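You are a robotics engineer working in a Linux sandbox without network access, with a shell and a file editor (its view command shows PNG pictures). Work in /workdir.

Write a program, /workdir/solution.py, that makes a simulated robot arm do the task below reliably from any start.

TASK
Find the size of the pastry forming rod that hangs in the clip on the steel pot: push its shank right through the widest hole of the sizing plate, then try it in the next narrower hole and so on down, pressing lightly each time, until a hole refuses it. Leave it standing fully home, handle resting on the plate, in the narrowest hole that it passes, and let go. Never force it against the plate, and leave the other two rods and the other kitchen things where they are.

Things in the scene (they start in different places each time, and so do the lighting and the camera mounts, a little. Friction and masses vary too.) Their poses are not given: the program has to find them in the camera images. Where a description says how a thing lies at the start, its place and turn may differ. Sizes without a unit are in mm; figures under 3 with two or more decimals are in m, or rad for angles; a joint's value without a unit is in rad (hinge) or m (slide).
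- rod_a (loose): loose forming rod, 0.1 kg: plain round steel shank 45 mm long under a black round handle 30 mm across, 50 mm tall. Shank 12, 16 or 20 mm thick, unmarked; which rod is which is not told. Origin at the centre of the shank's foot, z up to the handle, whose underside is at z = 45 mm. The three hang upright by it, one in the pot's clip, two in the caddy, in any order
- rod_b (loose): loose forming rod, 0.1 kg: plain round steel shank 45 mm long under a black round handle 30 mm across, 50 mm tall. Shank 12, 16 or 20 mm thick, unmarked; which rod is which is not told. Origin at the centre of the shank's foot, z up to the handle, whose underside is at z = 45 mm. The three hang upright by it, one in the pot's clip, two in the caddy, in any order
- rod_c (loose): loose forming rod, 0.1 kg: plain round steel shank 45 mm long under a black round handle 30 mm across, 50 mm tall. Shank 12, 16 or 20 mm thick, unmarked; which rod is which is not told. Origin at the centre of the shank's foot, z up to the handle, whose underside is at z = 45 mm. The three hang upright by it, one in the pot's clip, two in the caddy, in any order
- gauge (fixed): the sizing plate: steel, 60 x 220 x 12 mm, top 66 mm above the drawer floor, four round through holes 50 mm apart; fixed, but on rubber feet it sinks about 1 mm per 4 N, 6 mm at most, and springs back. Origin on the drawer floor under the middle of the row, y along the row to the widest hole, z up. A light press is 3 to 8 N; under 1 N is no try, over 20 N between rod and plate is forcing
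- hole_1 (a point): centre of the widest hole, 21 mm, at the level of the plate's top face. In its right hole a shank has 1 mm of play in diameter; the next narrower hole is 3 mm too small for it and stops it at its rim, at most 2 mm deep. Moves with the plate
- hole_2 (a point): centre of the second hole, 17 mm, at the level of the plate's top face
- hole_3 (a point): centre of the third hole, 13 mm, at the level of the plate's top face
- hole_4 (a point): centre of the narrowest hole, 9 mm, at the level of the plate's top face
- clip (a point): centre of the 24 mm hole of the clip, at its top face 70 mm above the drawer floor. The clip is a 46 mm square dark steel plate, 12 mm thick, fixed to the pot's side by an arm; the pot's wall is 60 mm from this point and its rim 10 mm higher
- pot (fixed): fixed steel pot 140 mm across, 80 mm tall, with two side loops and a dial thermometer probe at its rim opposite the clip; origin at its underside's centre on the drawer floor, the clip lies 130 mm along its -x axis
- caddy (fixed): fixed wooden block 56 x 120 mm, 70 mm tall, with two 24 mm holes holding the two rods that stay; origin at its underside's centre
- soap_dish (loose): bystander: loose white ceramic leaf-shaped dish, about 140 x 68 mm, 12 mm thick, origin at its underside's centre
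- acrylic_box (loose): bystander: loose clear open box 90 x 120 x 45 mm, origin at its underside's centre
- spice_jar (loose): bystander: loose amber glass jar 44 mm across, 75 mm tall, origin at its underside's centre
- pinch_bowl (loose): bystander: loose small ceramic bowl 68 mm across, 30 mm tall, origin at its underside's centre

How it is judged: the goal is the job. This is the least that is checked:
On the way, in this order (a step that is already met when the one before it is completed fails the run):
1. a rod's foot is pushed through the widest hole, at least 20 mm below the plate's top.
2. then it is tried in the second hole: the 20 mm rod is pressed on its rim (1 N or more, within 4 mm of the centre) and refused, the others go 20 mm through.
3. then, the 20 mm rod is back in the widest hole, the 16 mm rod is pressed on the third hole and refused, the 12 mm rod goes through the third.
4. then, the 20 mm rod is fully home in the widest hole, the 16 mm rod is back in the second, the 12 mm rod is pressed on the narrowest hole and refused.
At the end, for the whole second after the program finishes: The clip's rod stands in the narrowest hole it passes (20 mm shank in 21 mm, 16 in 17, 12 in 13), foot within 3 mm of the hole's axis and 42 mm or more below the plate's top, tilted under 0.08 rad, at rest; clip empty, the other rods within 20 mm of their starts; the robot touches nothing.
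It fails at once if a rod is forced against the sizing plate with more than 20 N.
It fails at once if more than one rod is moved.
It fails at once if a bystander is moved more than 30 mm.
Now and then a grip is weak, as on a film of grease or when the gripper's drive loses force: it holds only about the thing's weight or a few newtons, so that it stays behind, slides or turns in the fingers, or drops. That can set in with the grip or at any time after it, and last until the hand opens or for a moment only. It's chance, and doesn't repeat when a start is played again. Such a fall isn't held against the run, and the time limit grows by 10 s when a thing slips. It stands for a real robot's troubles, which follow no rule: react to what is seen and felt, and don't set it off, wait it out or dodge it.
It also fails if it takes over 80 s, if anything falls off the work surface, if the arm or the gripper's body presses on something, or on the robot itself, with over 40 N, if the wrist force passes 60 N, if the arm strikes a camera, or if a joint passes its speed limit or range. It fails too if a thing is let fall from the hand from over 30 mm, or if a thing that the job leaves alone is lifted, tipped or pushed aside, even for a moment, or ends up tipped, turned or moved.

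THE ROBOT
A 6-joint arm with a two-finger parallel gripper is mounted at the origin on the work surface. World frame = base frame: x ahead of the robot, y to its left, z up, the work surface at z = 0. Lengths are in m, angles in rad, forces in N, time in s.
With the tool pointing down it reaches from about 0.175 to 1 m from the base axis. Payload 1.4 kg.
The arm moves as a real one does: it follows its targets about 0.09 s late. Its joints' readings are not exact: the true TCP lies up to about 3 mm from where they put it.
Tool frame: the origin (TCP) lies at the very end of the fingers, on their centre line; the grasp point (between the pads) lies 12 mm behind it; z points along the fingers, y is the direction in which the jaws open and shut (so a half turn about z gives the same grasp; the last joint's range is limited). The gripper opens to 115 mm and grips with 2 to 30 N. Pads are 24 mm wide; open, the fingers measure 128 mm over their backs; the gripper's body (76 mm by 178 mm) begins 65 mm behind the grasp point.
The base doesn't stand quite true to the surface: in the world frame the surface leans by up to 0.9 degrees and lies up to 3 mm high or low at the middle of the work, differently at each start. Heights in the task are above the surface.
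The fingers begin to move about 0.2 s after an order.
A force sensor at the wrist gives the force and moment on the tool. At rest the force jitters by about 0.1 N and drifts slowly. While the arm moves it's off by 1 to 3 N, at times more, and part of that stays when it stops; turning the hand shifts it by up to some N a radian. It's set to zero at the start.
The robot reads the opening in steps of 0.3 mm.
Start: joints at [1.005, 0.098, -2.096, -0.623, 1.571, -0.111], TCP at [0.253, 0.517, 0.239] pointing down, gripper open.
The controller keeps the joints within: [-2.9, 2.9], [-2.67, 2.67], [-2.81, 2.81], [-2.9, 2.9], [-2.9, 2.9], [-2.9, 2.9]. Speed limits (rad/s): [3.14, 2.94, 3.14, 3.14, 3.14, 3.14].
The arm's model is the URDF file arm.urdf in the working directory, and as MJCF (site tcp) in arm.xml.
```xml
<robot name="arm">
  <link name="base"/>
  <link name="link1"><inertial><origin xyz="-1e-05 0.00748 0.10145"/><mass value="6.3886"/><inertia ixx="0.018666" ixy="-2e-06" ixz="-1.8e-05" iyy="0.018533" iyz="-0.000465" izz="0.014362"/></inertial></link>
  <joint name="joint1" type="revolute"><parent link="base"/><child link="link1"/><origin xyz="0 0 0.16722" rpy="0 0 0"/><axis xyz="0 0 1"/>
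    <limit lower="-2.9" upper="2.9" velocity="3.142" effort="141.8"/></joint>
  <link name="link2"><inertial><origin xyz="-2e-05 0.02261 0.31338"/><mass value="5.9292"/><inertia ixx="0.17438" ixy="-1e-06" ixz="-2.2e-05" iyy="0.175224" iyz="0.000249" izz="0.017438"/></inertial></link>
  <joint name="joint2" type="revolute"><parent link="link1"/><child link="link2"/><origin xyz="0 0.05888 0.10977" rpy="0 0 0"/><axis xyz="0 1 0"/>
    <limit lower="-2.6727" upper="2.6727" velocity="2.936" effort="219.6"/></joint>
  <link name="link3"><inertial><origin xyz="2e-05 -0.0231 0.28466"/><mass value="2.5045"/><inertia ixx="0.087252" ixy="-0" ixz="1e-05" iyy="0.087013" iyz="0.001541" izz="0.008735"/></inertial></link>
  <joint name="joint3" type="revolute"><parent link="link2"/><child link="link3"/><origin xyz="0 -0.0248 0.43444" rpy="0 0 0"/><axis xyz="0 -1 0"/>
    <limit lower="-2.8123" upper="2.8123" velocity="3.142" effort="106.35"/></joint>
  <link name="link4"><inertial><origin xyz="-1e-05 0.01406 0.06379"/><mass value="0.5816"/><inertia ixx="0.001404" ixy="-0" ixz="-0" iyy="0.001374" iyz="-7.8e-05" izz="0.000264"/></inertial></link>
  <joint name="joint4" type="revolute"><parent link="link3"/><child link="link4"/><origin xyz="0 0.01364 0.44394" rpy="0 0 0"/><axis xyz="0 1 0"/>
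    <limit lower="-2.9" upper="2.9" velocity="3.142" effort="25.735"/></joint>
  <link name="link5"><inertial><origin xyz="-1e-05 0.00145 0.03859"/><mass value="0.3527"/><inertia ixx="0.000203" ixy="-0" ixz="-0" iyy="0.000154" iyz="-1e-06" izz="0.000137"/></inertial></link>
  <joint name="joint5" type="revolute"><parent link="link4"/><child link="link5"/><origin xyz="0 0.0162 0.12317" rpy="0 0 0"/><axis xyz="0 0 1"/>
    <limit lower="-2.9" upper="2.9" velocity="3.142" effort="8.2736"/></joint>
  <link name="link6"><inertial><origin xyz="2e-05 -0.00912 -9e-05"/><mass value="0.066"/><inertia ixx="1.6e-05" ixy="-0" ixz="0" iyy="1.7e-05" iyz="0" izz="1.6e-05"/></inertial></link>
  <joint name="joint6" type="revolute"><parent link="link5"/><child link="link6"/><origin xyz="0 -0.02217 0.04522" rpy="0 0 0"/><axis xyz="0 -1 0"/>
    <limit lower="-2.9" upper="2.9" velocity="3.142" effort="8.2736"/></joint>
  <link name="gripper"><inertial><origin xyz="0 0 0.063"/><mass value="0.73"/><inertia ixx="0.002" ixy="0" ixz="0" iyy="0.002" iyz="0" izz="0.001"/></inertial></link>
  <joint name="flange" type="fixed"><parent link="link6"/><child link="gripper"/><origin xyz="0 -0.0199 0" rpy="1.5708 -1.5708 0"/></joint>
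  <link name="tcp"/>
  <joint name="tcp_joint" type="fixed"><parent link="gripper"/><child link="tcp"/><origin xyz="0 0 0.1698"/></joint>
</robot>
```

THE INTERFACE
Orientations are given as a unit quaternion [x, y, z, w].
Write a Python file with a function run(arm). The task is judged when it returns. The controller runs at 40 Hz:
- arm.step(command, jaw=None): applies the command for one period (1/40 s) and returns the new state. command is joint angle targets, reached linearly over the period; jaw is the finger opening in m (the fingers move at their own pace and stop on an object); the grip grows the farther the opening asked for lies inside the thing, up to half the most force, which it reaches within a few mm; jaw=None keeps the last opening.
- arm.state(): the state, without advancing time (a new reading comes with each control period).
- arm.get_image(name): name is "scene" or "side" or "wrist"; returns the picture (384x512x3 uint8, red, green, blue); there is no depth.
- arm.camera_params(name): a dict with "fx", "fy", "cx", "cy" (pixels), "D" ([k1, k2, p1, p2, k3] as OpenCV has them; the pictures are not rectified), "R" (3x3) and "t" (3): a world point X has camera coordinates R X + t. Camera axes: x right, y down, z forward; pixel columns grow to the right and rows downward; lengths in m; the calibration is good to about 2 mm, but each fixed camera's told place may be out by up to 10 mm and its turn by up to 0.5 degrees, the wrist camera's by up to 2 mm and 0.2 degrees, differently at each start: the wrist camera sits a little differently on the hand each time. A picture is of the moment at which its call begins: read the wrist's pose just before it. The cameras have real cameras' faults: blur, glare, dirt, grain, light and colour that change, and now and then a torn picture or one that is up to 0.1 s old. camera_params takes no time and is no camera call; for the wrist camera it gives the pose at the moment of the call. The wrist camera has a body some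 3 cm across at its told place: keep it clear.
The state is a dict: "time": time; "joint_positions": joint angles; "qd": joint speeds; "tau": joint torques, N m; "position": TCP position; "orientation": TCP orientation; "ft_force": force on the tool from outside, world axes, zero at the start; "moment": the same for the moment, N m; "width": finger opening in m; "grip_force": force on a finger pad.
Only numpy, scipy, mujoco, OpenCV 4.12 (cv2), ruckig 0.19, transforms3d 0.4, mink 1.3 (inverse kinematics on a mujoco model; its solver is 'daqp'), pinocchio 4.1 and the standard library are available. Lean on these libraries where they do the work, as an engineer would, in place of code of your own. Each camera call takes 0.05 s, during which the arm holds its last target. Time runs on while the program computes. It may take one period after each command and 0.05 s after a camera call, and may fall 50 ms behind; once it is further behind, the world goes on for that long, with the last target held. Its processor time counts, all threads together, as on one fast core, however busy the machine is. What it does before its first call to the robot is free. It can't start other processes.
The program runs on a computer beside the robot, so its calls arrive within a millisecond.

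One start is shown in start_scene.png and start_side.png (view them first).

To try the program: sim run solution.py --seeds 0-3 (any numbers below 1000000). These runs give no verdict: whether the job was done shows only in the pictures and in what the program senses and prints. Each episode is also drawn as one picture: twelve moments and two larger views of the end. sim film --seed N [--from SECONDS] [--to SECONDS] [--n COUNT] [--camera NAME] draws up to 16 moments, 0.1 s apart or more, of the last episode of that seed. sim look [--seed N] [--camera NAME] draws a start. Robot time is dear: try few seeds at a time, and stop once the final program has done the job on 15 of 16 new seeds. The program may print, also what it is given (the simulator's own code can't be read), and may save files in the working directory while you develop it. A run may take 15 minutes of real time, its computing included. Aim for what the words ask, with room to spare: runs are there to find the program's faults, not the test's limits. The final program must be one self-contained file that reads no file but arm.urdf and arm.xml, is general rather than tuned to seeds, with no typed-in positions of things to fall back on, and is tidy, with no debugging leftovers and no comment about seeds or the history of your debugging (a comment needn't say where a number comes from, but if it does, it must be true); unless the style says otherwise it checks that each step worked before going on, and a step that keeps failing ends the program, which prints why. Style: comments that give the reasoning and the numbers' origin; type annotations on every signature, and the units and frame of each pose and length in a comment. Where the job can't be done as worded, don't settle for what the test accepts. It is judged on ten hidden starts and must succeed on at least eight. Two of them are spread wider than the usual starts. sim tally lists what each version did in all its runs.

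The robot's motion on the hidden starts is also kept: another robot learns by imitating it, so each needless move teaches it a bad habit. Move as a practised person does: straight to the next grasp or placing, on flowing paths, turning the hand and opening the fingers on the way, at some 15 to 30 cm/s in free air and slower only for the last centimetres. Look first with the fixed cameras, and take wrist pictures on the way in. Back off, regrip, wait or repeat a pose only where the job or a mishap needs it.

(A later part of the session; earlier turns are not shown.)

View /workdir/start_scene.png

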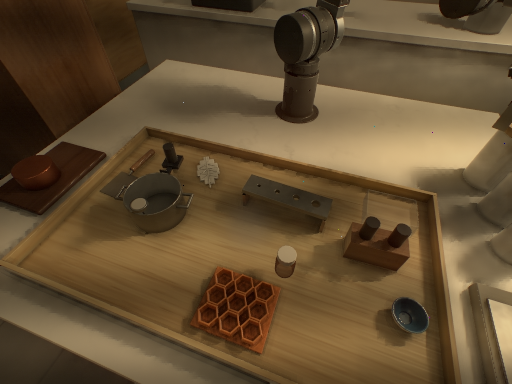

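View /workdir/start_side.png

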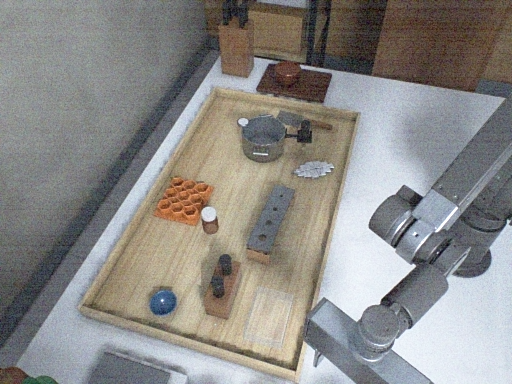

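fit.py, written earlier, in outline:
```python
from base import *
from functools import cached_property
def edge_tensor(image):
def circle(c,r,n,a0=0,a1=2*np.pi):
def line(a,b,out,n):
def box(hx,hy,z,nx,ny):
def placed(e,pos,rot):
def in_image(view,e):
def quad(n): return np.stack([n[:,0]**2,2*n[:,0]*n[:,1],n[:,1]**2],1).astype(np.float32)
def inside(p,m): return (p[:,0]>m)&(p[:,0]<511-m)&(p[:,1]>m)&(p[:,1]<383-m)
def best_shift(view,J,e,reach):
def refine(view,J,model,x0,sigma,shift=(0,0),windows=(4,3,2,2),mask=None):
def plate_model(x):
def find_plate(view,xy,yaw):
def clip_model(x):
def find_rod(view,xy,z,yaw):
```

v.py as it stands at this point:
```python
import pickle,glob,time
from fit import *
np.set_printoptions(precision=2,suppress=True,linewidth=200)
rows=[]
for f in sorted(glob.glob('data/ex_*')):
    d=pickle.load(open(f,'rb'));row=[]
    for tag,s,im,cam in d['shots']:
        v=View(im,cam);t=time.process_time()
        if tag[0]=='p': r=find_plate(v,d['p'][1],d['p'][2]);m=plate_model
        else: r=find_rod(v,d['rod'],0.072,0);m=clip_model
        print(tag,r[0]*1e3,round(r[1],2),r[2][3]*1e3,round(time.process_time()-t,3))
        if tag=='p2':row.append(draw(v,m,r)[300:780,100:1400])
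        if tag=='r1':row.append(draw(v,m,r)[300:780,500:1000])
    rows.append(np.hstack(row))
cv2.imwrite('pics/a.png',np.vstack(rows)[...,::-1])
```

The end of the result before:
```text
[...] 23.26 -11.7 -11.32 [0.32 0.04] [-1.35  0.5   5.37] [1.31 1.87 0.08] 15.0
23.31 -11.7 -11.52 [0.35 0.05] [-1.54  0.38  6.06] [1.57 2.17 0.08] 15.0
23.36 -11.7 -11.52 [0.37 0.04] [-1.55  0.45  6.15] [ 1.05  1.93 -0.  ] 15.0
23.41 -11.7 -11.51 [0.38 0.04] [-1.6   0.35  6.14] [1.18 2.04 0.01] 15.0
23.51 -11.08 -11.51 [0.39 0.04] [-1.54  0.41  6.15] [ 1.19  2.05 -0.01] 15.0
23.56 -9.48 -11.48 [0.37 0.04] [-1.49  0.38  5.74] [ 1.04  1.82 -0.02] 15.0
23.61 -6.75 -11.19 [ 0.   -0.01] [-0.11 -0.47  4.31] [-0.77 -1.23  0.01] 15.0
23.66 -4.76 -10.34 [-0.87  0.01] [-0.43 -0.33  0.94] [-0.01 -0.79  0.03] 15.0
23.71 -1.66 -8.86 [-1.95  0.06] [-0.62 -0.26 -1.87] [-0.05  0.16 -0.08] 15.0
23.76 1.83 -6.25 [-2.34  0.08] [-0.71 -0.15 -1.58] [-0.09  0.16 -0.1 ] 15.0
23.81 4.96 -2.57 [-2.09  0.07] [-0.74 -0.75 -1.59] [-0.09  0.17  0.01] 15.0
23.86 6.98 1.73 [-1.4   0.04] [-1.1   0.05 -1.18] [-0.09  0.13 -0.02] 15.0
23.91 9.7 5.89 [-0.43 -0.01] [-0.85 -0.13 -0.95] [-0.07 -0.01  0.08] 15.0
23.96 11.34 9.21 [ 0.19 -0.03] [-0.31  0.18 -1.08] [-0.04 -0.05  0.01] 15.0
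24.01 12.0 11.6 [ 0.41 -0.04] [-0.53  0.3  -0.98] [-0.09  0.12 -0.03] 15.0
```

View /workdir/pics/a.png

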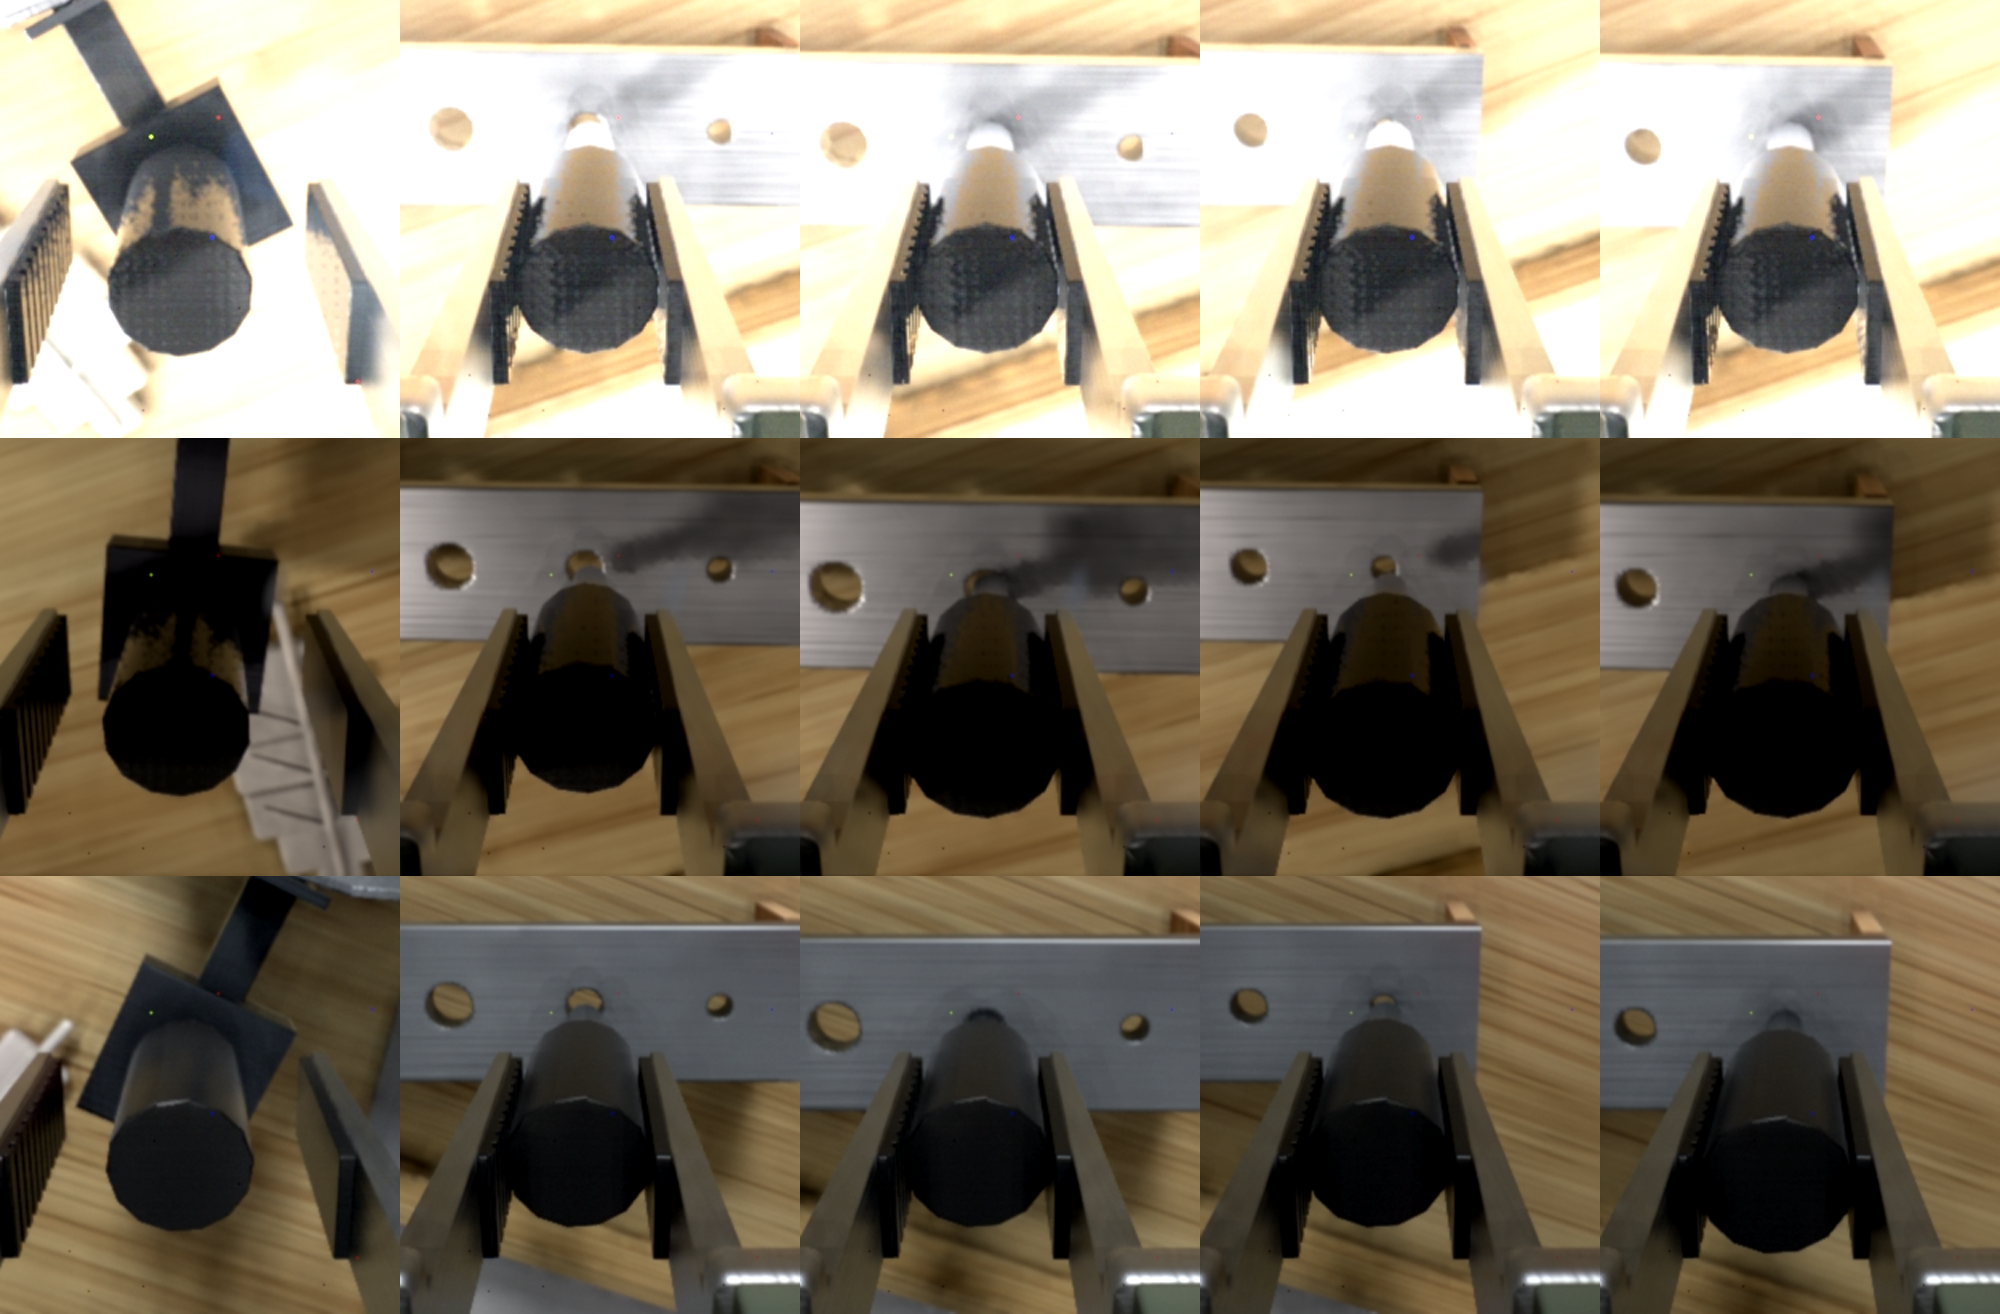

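```bash
cd /workdir; python3 - <<'E'
import pickle,glob,cv2,numpy as np
np.set_printoptions(precision=2,suppress=True,linewidth=200)
F=sorted(glob.glob('data/e2_*'))
for f,a,b in ((F[1],17.7,19.2),(F[0],18.1,19),(F[0],5.6,7.4),(F[0],14.3,15.7)):
    d=pickle.load(open(f,'rb'));print()
    for p,s in d['log'][::2]:
        if a<s['time']<b: print(round(s['time'],2),round((p[2]-d['P'][2]-.061)*1e3,2),round((s['position'][2]-d['P'][2]-.061)*1e3,2),(s['position'][:2]-p[:2])*1e3,s['ft_force'],s['moment']*10,round(s['grip_force'],1),s['width'])
E
```

View /workdir/pics/film_16_1.png

```text

17.73 0.9 1.82 [0.02 0.02] [ 0.23 -0.44 -0.77] [-0.01  0.05 -0.04] 14.3 0.029526
17.78 0.3 1.21 [0.02 0.01] [-0.23 -0.45 -0.84] [-0.12  0.11  0.06] 14.3 0.029526
17.83 -0.3 0.61 [0.01 0.02] [-0.23 -0.37 -0.82] [-0.04  0.01  0.15] 14.3 0.029526
17.88 -0.9 0.01 [0.01 0.01] [-0.15 -0.35 -0.78] [-0.05  0.03  0.05] 14.3 0.029526
17.93 -1.5 -0.59 [0.01 0.01] [-0.1  -0.44 -0.91] [-0.05 -0.01  0.05] 14.3 0.029526
17.98 -2.1 -1.19 [0.01 0.01] [ 0.26 -0.51 -0.94] [-0.04 -0.03  0.09] 14.3 0.029526
18.03 -2.7 -1.79 [0.01 0.  ] [ 0.15 -0.46 -0.64] [-0.09  0.09  0.06] 14.3 0.029526
18.08 -3.3 -2.3 [0.1  0.02] [-0.06 -0.48  0.93] [-0.06  0.19  0.1 ] 14.3 0.029526
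18.13 -3.9 -2.61 [0.4  0.04] [ 0.01 -0.67  1.39] [-0.49  0.18  0.12] 14.3 0.029526
18.18 -4.5 -3.03 [0.56 0.05] [-0.05 -0.38  1.42] [-0.67  0.21  0.01] 14.3 0.029526
18.23 -5.1 -3.59 [0.56 0.05] [-0.02 -0.53  1.59] [-0.59  0.22  0.1 ] 14.3 0.029526
18.28 -5.7 -4.25 [0.49 0.04] [-0.17 -0.64  1.54] [-0.49  0.09  0.08] 14.3 0.029526
18.33 -6.3 -4.97 [0.38 0.03] [-0.16 -0.61  1.31] [-0.28  0.04  0.08] 14.3 0.029526
18.38 -6.9 -5.69 [0.27 0.01] [ 0.11 -0.42  1.38] [ 0.03 -0.04  0.08] 14.3 0.029526
18.43 -7.5 -6.38 [0.19 0.  ] [ 0.03 -0.27  1.31] [ 0.21 -0.06  0.12] 14.3 0.029526
18.48 -8.1 -7.04 [ 0.15 -0.  ] [-0.02 -0.3   1.51] [ 0.31 -0.1   0.15] 14.3 0.029526
18.53 -8.7 -7.67 [ 0.13 -0.  ] [ 0.43 -0.34  1.41] [ 0.35 -0.22  0.13] 14.3 0.029526
18.58 -9.3 -8.3 [ 0.12 -0.  ] [ 0.01 -0.28  1.37] [ 0.41 -0.09  0.16] 14.3 0.029526
18.63 -9.9 -8.91 [ 0.11 -0.01] [-0.12  0.06  1.62] [ 0.37 -0.1   0.02] 14.3 0.029526
18.68 -10.5 -9.52 [ 0.09 -0.01] [ 0.   -0.18  1.59] [ 0.4  -0.07  0.01] 14.3 0.029526
18.73 -11.1 -10.14 [0.07 0.  ] [ 0.2  -0.14  1.52] [ 0.42 -0.23  0.04] 14.3 0.029526
18.78 -11.7 -10.69 [0.12 0.  ] [ 0.14 -0.52  2.72] [0.02 0.28 0.07] 15.0 0.029526
18.83 -12.0 -11.12 [0.28 0.02] [-0.33 -1.01  3.87] [-1.01  1.38  0.12] 15.0 0.029526
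18.88 -12.0 -11.49 [0.4  0.03] [-0.72 -1.02  4.88] [-1.53  1.98  0.08] 15.0 0.029526
18.93 -12.0 -11.68 [0.42 0.04] [-0.53 -1.06  5.27] [-1.38  2.03  0.2 ] 15.0 0.029526
18.98 -12.0 -11.69 [0.43 0.03] [-0.82 -1.09  5.49] [-1.54  2.1   0.13] 15.0 0.029526
19.03 -12.0 -11.69 [0.43 0.04] [-0.63 -1.1   5.38] [-1.49  2.03  0.05] 15.0 0.029526
19.13 -11.38 -11.69 [0.43 0.04] [-0.77 -0.99  5.55] [-1.43  2.05  0.08] 15.0 0.029526
19.18 -9.78 -11.68 [0.42 0.03] [-0.63 -0.9   5.26] [-1.26  2.    0.09] 15.0 0.029526

18.13 0.3 1.21 [0.02 0.01] [ 1.   -1.44 -0.85] [-0.5  -0.52 -0.17] 15.0 0.029526
18.18 -0.3 0.61 [0.02 0.01] [ 1.12 -1.67 -1.11] [-0.54 -0.39 -0.22] 15.0 0.029526
18.23 -0.9 0.01 [0.02 0.01] [ 1.   -1.79 -1.04] [-0.63 -0.38 -0.16] 15.0 0.029526
18.28 -1.5 -0.59 [0.01 0.01] [ 1.38 -1.51 -1.03] [-0.68 -0.52 -0.16] 15.0 0.029526
18.33 -2.1 -1.19 [0.01 0.01] [ 1.31 -1.65 -0.79] [-0.67 -0.46 -0.13] 15.0 0.029526
18.38 -2.7 -1.79 [0.01 0.01] [ 1.43 -1.36 -0.74] [-0.72 -0.42 -0.17] 15.0 0.029526
18.43 -3.3 -2.39 [0.01 0.01] [ 0.95 -1.53 -0.81] [-0.77 -0.44 -0.22] 15.0 0.029526
18.48 -3.9 -2.99 [0.01 0.01] [ 1.15 -1.7  -1.07] [-0.62 -0.42 -0.18] 15.0 0.029526
18.53 -4.5 -3.59 [0.01 0.01] [ 1.1  -1.55 -0.67] [-0.65 -0.47 -0.21] 15.0 0.029526
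18.58 -5.1 -4.0 [0.22 0.03] [ 0.61 -1.61  1.85] [-1.06  0.68 -0.18] 15.0 0.029526
18.63 -5.7 -4.3 [0.53 0.06] [ 0.46 -1.58  2.71] [-1.11  1.02 -0.18] 15.0 0.029526
18.68 -6.0 -4.63 [0.79 0.08] [ 0.09 -1.61  4.19] [-1.21  1.56 -0.21] 15.0 0.029526
18.73 -6.0 -4.99 [0.94 0.09] [ 0.03 -1.68  5.56] [-1.53  2.12 -0.21] 15.0 0.029526
18.78 -6.0 -5.21 [0.95 0.09] [-0.09 -1.65  6.15] [-1.39  2.16 -0.29] 15.0 0.029526
18.83 -6.0 -5.22 [0.97 0.09] [-0.24 -1.71  6.25] [-1.62  2.35 -0.24] 15.0 0.029526
18.88 -6.0 -5.22 [0.98 0.09] [-0.11 -1.85  6.22] [-1.65  2.42 -0.19] 15.0 0.029526
18.98 -5.38 -5.21 [0.98 0.09] [-0.1  -1.89  6.09] [-1.59  2.31 -0.16] 15.0 0.029526

5.63 -47.89 -49.22 [-0.76  0.64] [ 0.9  -1.37 -0.25] [-0.62 -0.48 -0.14] 0.0 0.060116
5.68 -47.89 -49.5 [-0.57  0.53] [ 1.28 -1.41 -0.03] [-0.65 -0.43 -0.16] 0.0 0.060116
5.78 -47.89 -48.68 [-0.22  0.34] [ 1.23 -1.73  0.14] [-0.69 -0.44 -0.17] 0.0 0.060116
5.83 -47.89 -48.16 [-0.06  0.24] [ 1.2  -1.55 -0.05] [-0.6  -0.39 -0.2 ] 0.0 0.060116
5.88 -47.89 -47.79 [0.05 0.18] [ 1.19 -1.59  0.19] [-0.64 -0.49 -0.22] 0.0 0.060116
5.93 -47.89 -47.59 [0.11 0.15] [ 1.25 -1.29 -0.  ] [-0.61 -0.37 -0.17] 0.0 0.060116
5.98 -47.89 -47.54 [0.11 0.11] [ 1.11 -1.46 -0.  ] [-0.7  -0.36 -0.17] 0.0 0.058786000000000005
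6.03 -47.89 -47.54 [0.09 0.07] [ 1.21 -1.45 -0.07] [-0.6  -0.4  -0.14] 0.0 0.053466
6.08 -47.89 -47.54 [0.07 0.03] [ 1.18 -1.36 -0.13] [-0.63 -0.38 -0.2 ] 0.0 0.04655
6.13 -47.89 -47.54 [0.06 0.  ] [ 1.12 -1.48 -0.06] [-0.63 -0.41 -0.22] 0.0 0.038836
6.18 -47.89 -47.53 [0.09 0.05] [ 1.25 -1.09 -0.15] [-0.35 -0.51 -0.14] 0.0 0.031122
6.23 -47.89 -47.53 [ 0.04 -0.05] [ 1.13 -1.47  0.03] [-0.35 -0.6  -0.19] 15.0 0.029526
6.28 -47.89 -47.53 [ 0.04 -0.05] [ 1.08 -1.4  -0.06] [-0.44 -0.63 -0.18] 15.0 0.029526
6.33 -47.89 -47.53 [ 0.04 -0.05] [ 1.29 -1.46  0.01] [-0.42 -0.58 -0.11] 15.0 0.029526
6.38 -47.89 -47.53 [ 0.04 -0.05] [ 1.22 -1.39 -0.01] [-0.4  -0.57 -0.24] 15.0 0.029526
6.43 -47.89 -47.53 [ 0.05 -0.05] [ 1.2  -1.44  0.09] [-0.44 -0.58 -0.21] 15.0 0.029526
6.53 -47.27 -47.53 [ 0.05 -0.05] [ 1.24 -1.45  0.14] [-0.42 -0.65 -0.2 ] 15.0 0.029526
6.58 -45.67 -47.47 [-0.01 -0.03] [ 1.12 -1.52 -1.29] [-0.63 -0.41 -0.21] 15.0 0.029526
6.63 -42.94 -47.0 [-0.28  0.13] [ 1.12 -1.44 -1.37] [-0.61 -0.38 -0.25] 15.0 0.029526
6.68 -39.4 -45.71 [-0.74  0.39] [ 1.67 -1.52 -1.41] [-0.59 -0.39 -0.12] 15.0 0.029526
6.73 -34.1 -43.05 [-1.02  0.56] [ 1.04 -1.65 -1.54] [-0.65 -0.33 -0.15] 15.0 0.029526
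6.78 -28.1 -38.85 [-1.1   0.61] [ 0.81 -1.66 -1.9 ] [-0.57 -0.26 -0.17] 15.0 0.029526
6.83 -20.86 -33.04 [-0.98  0.53] [ 1.37 -1.78 -1.37] [-0.62 -0.4  -0.15] 15.0 0.029526
6.88 -13.14 -25.91 [-0.72  0.39] [ 1.53 -1.48 -0.63] [-0.65 -0.51 -0.19] 15.0 0.029526
6.93 -5.69 -17.88 [-0.45  0.23] [ 1.09 -1.37 -0.77] [-0.62 -0.39 -0.18] 15.0 0.029526
6.98 0.74 -9.45 [-0.12  0.04] [ 1.28 -1.41 -0.72] [-0.56 -0.39 -0.15] 15.0 0.029526
7.03 6.28 -1.31 [ 0.31 -0.2 ] [ 1.58 -2.14 -0.55] [-0.65 -0.29 -0.15] 15.0 0.029526
7.08 10.19 5.81 [ 0.7  -0.43] [ 1.29 -1.4  -0.4 ] [-0.71 -0.44 -0.13] 15.0 0.029526
7.13 13.24 11.43 [ 0.99 -0.6 ] [ 0.83 -1.3   0.1 ] [-0.54 -0.48 -0.25] 15.0 0.029526
7.18 15.1 15.15 [ 1.07 -0.65] [ 1.   -1.24 -0.18] [-0.61 -0.42 -0.25] 15.0 0.029526
7.23 16.11 17.07 [ 0.91 -0.55] [ 1.24 -1.12 -0.75] [-0.53 -0.49 -0.16] 15.0 0.029526
7.28 16.11 17.6 [ 0.59 -0.37] [ 1.34 -1.42 -0.88] [-0.62 -0.45 -0.16] 15.0 0.029526
7.33 16.11 17.26 [ 0.28 -0.19] [ 1.06 -1.44 -1.42] [-0.49 -0.19 -0.25] 15.0 0.029526

14.33 0.9 1.82 [0.02 0.01] [ 1.15 -1.42 -0.8 ] [-0.59 -0.41 -0.17] 15.0 0.029526
14.38 0.3 1.21 [0.02 0.01] [ 1.19 -1.67 -0.99] [-0.58 -0.5  -0.16] 15.0 0.029526
14.43 -0.3 0.61 [0.02 0.01] [ 1.16 -1.58 -1.25] [-0.62 -0.47 -0.19] 15.0 0.029526
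14.48 -0.9 0.01 [0.01 0.01] [ 1.11 -1.44 -0.86] [-0.65 -0.46 -0.18] 15.0 0.029526
14.53 -1.5 -0.59 [0.01 0.01] [ 1.34 -1.42 -0.76] [-0.7  -0.46 -0.18] 15.0 0.029526
14.58 -2.1 -1.19 [0.01 0.01] [ 1.26 -1.42 -1.16] [-0.68 -0.39 -0.17] 15.0 0.029526
14.63 -2.7 -1.79 [0.01 0.01] [ 1.11 -1.72 -1.04] [-0.55 -0.42 -0.13] 15.0 0.029526
14.68 -3.3 -2.39 [0.01 0.  ] [ 1.06 -1.43 -0.98] [-0.65 -0.34 -0.19] 15.0 0.029526
14.73 -3.9 -2.99 [0.01 0.  ] [ 1.17 -1.55 -0.91] [-0.62 -0.34 -0.19] 15.0 0.029526
14.78 -4.5 -3.56 [0.04 0.01] [ 1.08 -1.37 -0.08] [-0.53 -0.37 -0.23] 15.0 0.029526
14.83 -5.1 -4.11 [0.08 0.09] [ 1.02 -1.11 -1.  ] [ 0.32 -0.77 -0.17] 15.0 0.029526
14.88 -5.7 -4.7 [0.1  0.09] [ 1.18 -1.23 -1.06] [ 0.51 -0.86 -0.18] 15.0 0.029526
14.93 -6.3 -5.29 [0.11 0.1 ] [ 1.4  -1.03 -0.94] [ 0.74 -0.93 -0.18] 15.0 0.029526
14.98 -6.9 -5.89 [0.11 0.1 ] [ 1.25 -0.8  -0.93] [ 0.85 -0.97 -0.08] 15.0 0.029526
15.03 -7.5 -6.49 [0.11 0.1 ] [ 1.39 -0.9  -0.78] [ 1.1  -1.13 -0.15] 15.0 0.029526
15.08 -8.1 -7.09 [0.11 0.11] [ 1.29 -0.48 -0.71] [ 1.24 -1.25 -0.22] 15.0 0.029526
15.13 -8.7 -7.7 [0.1  0.11] [ 1.17 -0.54 -0.7 ] [ 1.36 -1.19 -0.19] 15.0 0.029526
15.18 -9.3 -8.3 [0.1  0.11] [ 1.39 -0.42 -0.71] [ 1.48 -1.18 -0.1 ] 15.0 0.029526
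15.23 -9.9 -8.9 [0.1  0.11] [ 1.62 -0.67 -0.79] [ 1.74 -1.4  -0.14] 15.0 0.029526
15.28 -10.5 -9.5 [0.09 0.11] [ 1.62 -0.4  -0.7 ] [ 1.98 -1.41 -0.16] 15.0 0.029526
15.33 -11.1 -10.1 [0.09 0.11] [ 1.48 -0.35 -0.85] [ 1.98 -1.5  -0.17] 15.0 0.029526
15.38 -11.7 -10.71 [0.09 0.12] [ 1.55 -0.56 -0.69] [ 2.16 -1.48 -0.15] 15.0 0.029526
15.43 -12.3 -11.31 [0.09 0.12] [ 1.68 -0.3  -0.73] [ 2.28 -1.64 -0.15] 15.0 0.029526
15.48 -12.3 -11.91 [0.07 0.12] [ 1.5  -0.16 -0.54] [ 2.62 -1.72 -0.25] 15.0 0.029526
15.53 -12.3 -12.38 [-0.01  0.13] [ 1.74  0.   -0.77] [ 3.26 -2.13 -0.18] 15.0 0.029526
15.58 -12.3 -12.55 [-0.05  0.15] [ 1.89 -0.02 -0.71] [ 3.19 -2.15 -0.22] 15.0 0.029526
15.63 -12.3 -12.55 [-0.06  0.17] [ 1.9  -0.07 -0.8 ] [ 2.85 -2.1  -0.12] 15.0 0.029526
15.68 -12.3 -12.55 [-0.06  0.17] [ 2.   -0.07 -0.73] [ 2.92 -2.12 -0.23] 15.0 0.029526
```

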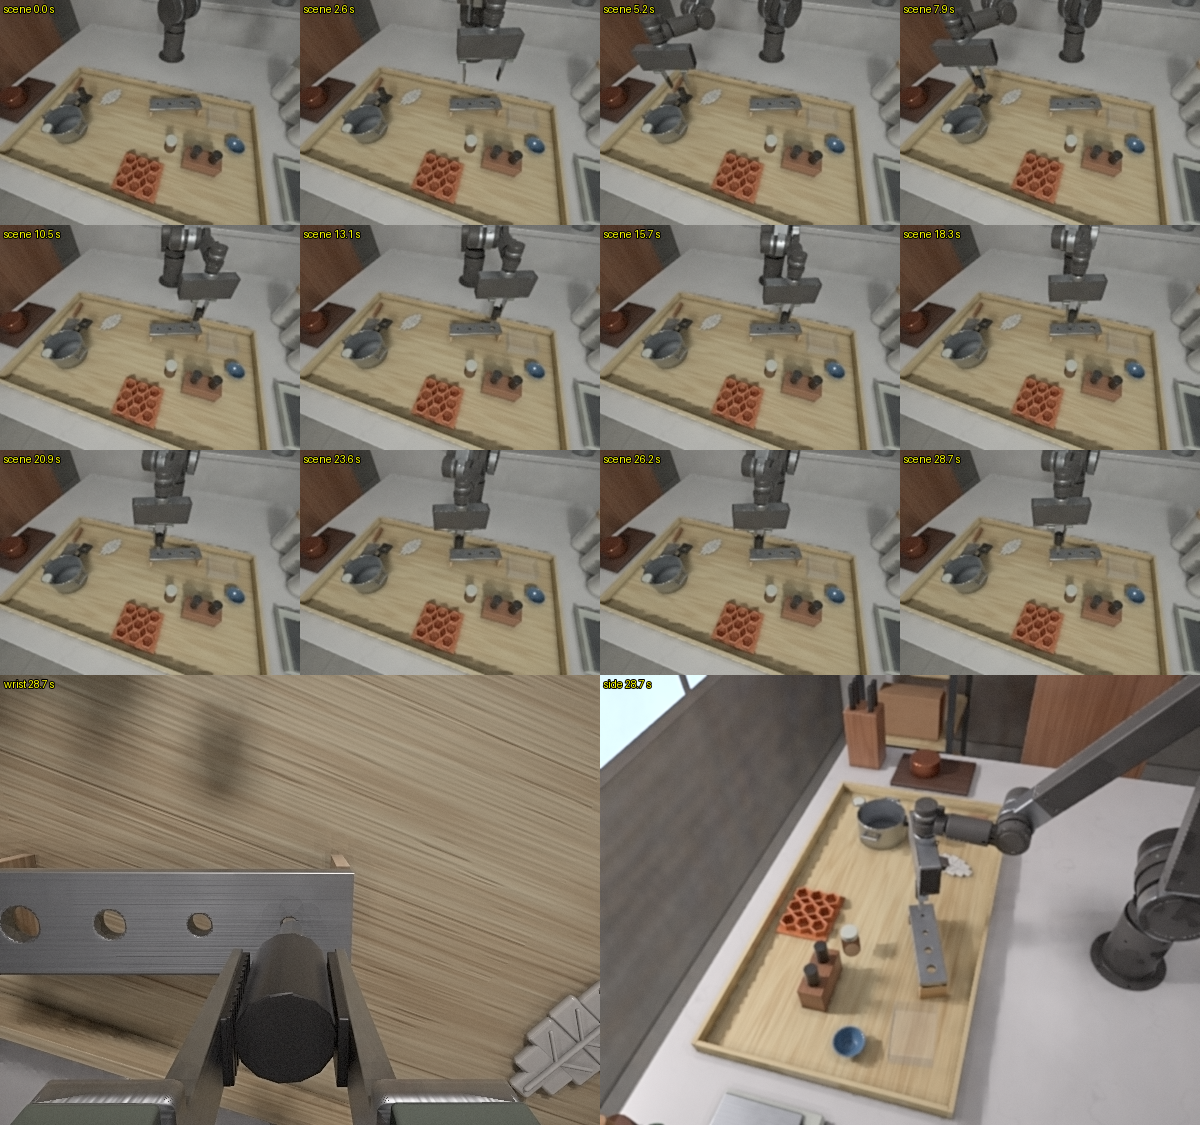

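```bash
cd /workdir; cat > v.py <<'E'
import pickle,glob,time
from fit import *
np.set_printoptions(precision=2,suppress=True,linewidth=200)
def toolview(im,cam,s):
    R=Rotation.from_quat(s['orientation']).as_matrix()@np.diag([1,-1,-1.]);c=dict(cam);c['t']=cam['t']+cam['R']@s['position'];c['R']=cam['R']@R
    return View(im,c)
def rod_edges(r):
    parts=[circle((0,0,0.095),.0148,48),circle((0,0,.045),.0148,20,-1.2,1.2),circle((0,0,0),r-.0003,12,-1.2,1.2)]
    a=np.arccos(r/.072)
    for s in(1,-1):
        d=np.array([np.cos(a),s*np.sin(a),0]);parts.append(line(r*d+[0,0,.002],r*d+[0,0,.016],d,4))
    e=np.concatenate(parts);e[:,0,2]-=.07;return e
rows=[]
for f in sorted(glob.glob('data/e2_*')):
    d=pickle.load(open(f,'rb'));row=[];P=d['P'];print()
    for i,(tag,s,im,cam) in enumerate(d['shots']):
        if i<4 or i>11: continue
        v=toolview(im,cam,s);J=edge_tensor(im);out=[]
        for r in(.006,.008,.01):
            E=rod_edges(r);m=lambda x,E=E:placed(E,x[:3],(x[4],x[3],0))
            x=np.array([0,0,.009,0,0]);_,sh=best_shift(v,J,m(x)[:48],25)
            res=refine(v,J,m,x,[.003,.003,.005,.02,.004],sh);out.append((res[2][1][68:].mean(),r,res,m))
        _,r,res,m=max(out,key=lambda o:o[0]);x=res[0]
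        foot=x[:3]+Rotation.from_rotvec((x[4],x[3],0)).apply([0,0,-.07])
        vw=View(im,cam);pr=refine(vw,J,plate_model,P,[.002,.002,.003,.01,.0003,.0003],best_shift(vw,J,plate_model(P),6)[1])
        print(tag,r,np.array([o[0] for o in out]),x*1e3,'foot',foot*1e3,round(res[1],2),'plate',(pr[0]-P)*1e3,round(pr[1],2),'gap',round((s['position'][2]+foot[2]-pr[0][2])*1e3,1))
        if i in(4,5,7,9):row.append(draw(v,m,res,4)[680:1380,750:1250])
    rows.append(np.hstack(row))
cv2.imwrite('pics/a.png',np.vstack(rows)[...,::-1])
E
python3 v.py
```

View /workdir/pics/a.png

```text

lift 0.008 [0.4  0.62 0.12] [-1.03 -1.5   8.52  8.04  2.66] foot [ -1.6   -1.32 -61.48] 0.72 plate [0. 0. 0. 0. 0. 0.] 0.0 gap 16.8
h0 0.008 [0.06 0.49 0.32] [-0.87 -1.5   8.65  3.67  1.54] foot [ -1.13  -1.39 -61.35] 0.6 plate [ 0.62  0.1  -0.16 -1.18  0.14 -0.29] 0.72 gap 11.9
d0 0.008 [0.14 0.45 0.31] [-0.95 -1.5   8.37  2.43  0.73] foot [ -1.12  -1.45 -61.63] 0.58 plate [ 1.61 -0.77 -0.82 -3.4  -0.61  0.85] 0.51 gap -12.5
h1 0.008 [0.08 0.42 0.33] [-0.95 -1.55  8.45  1.19  1.91] foot [ -1.03  -1.42 -61.55] 0.55 plate [ 0.87 -0.19 -0.39  6.22 -0.33  0.53] 0.55 gap 12.2
d1 0.006 [0.25 0.23 0.2 ] [-1.43 -1.72  8.09 14.14 -2.89] foot [ -2.42  -1.92 -61.9 ] 0.59 plate [ 0.46  0.5   0.61  1.39  0.07 -0.29] 0.45 gap -14.1
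h2 0.008 [0.02 0.31 0.29] [-1.07 -1.63  8.4   3.63  0.31] foot [ -1.33  -1.61 -61.6 ] 0.57 plate [ 0.24  0.01 -0.63  5.74 -0.44  0.76] 0.49 gap 12.3
d2 0.008 [0.28 0.52 0.12] [-1.15 -1.55  8.33 12.44  0.76] foot [ -2.02  -1.49 -61.67] 0.65 plate [ 0.29 -0.06 -1.97  7.91 -0.44  0.61] 0.43 gap -3.9
h3 0.008 [0.02 0.48 0.21] [-0.96 -1.49  8.5   1.86  2.05] foot [ -1.09  -1.35 -61.5 ] 0.67 plate [-0.9   0.27 -0.58 -2.55 -0.29  0.04] 0.61 gap 12.3

lift 0.006 [0.52 0.06 0.09] [-0.31 -0.9  10.23 16.2  -2.04] foot [ -1.44  -1.05 -59.76] 0.61 plate [0. 0. 0. 0. 0. 0.] 0.0 gap 25.0
h0 0.006 [0.48 0.1  0.13] [-0.76 -0.93  9.52  9.5  -2.03] foot [ -1.42  -1.07 -60.48] 0.62 plate [ 0.98  0.07  1.53 -1.4   0.01  0.09] 0.71 gap 10.6
d0 0.01 [0.36 0.09 0.37] [-0.77 -0.74  9.64 18.9   2.17] foot [ -2.1   -0.59 -60.35] 0.57 plate [ 0.89  0.38  1.07 -2.68  0.04  0.17] 0.68 gap -13.1
h1 0.006 [0.43 0.1  0.24] [-0.56 -0.92  9.84 14.19 -2.03] foot [ -1.55  -1.06 -60.15] 0.62 plate [ 0.55  0.17  1.   -0.95  0.07  0.21] 0.62 gap 12.4
d1 0.006 [0.33 0.26 0.17] [-0.82 -0.86  9.58 18.19 -2.07] foot [ -2.09  -1.01 -60.41] 0.55 plate [ 0.62  0.13  1.26 -1.49  0.11  0.23] 0.56 gap -13.3
h2 0.006 [0.44 0.07 0.12] [-0.55 -0.9   9.75  8.82 -1.3 ] foot [ -1.16  -0.99 -60.25] 0.61 plate [ 0.    0.72 -1.14  1.56  0.23 -0.24] 0.68 gap 14.4
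d2 0.01 [0.13 0.1  0.16] [-5.54  8.33 11.1  22.6   2.02] foot [ -7.12   8.47 -58.88] 0.22 plate [ 0.29 -0.02 -0.75 -1.96  0.21  0.11] 0.57 gap -8.8
h3 0.008 [0.18 0.21 0.17] [-3.05 -0.93 15.58 64.46 -1.24] foot [ -7.56  -1.01 -54.27] 0.4 plate [-0.58  1.43 -2.23  2.22  0.3  -0.39] 0.72 gap 21.4

lift 0.006 [0.56 0.14 0.16] [-0.35  0.55  8.89 14.37 -0.44] foot [ -1.35   0.52 -61.11] 0.62 plate [0. 0. 0. 0. 0. 0.] 0.0 gap 21.1
h0 0.006 [0.49 0.11 0.17] [-0.88  0.63  8.19  8.08 -1.59] foot [ -1.44   0.52 -61.81] 0.57 plate [ 0.79  0.39  0.67  0.7  -0.2  -0.01] 0.69 gap 10.5
d0 0.006 [0.64 0.35 0.38] [-0.32  0.64  9.04 16.27 -0.8 ] foot [ -1.46   0.58 -60.95] 0.54 plate [ 0.76  0.45  0.54  0.76 -0.15  0.04] 0.71 gap -13.2
h1 0.006 [0.5  0.06 0.13] [-0.39  0.61  8.93 15.02 -1.33] foot [ -1.44   0.52 -61.06] 0.58 plate [ 0.29  0.4   0.34  0.11 -0.13  0.01] 0.73 gap 11.3
d1 0.006 [0.39 0.29 0.12] [-0.96  0.69  8.02  4.61 -0.44] foot [ -1.28   0.66 -61.98] 0.52 plate [ 0.41  0.57  0.49  0.78 -0.1  -0.05] 0.71 gap -14.1
h2 0.006 [0.47 0.12 0.19] [-0.83  0.55  8.25  9.73 -0.27] foot [ -1.52   0.53 -61.75] 0.56 plate [-0.1   0.45  0.06 -0.24 -0.18 -0.03] 0.73 gap 11.0
d2 0.008 [0.05 0.15 0.08] [-0.97  0.62  7.97  4.22 -0.33] foot [ -1.26   0.6  -62.03] 0.43 plate [-0.12  0.62  0.09  0.42 -0.12 -0.  ] 0.71 gap -13.8
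h3 0.008 [0.35 0.35 0.09] [-0.51  0.5   8.48 -1.45 -1.07] foot [ -0.41   0.43 -61.52] 0.56 plate [-0.71  0.61 -0.4   0.6  -0.09 -0.  ] 0.71 gap 11.6
```

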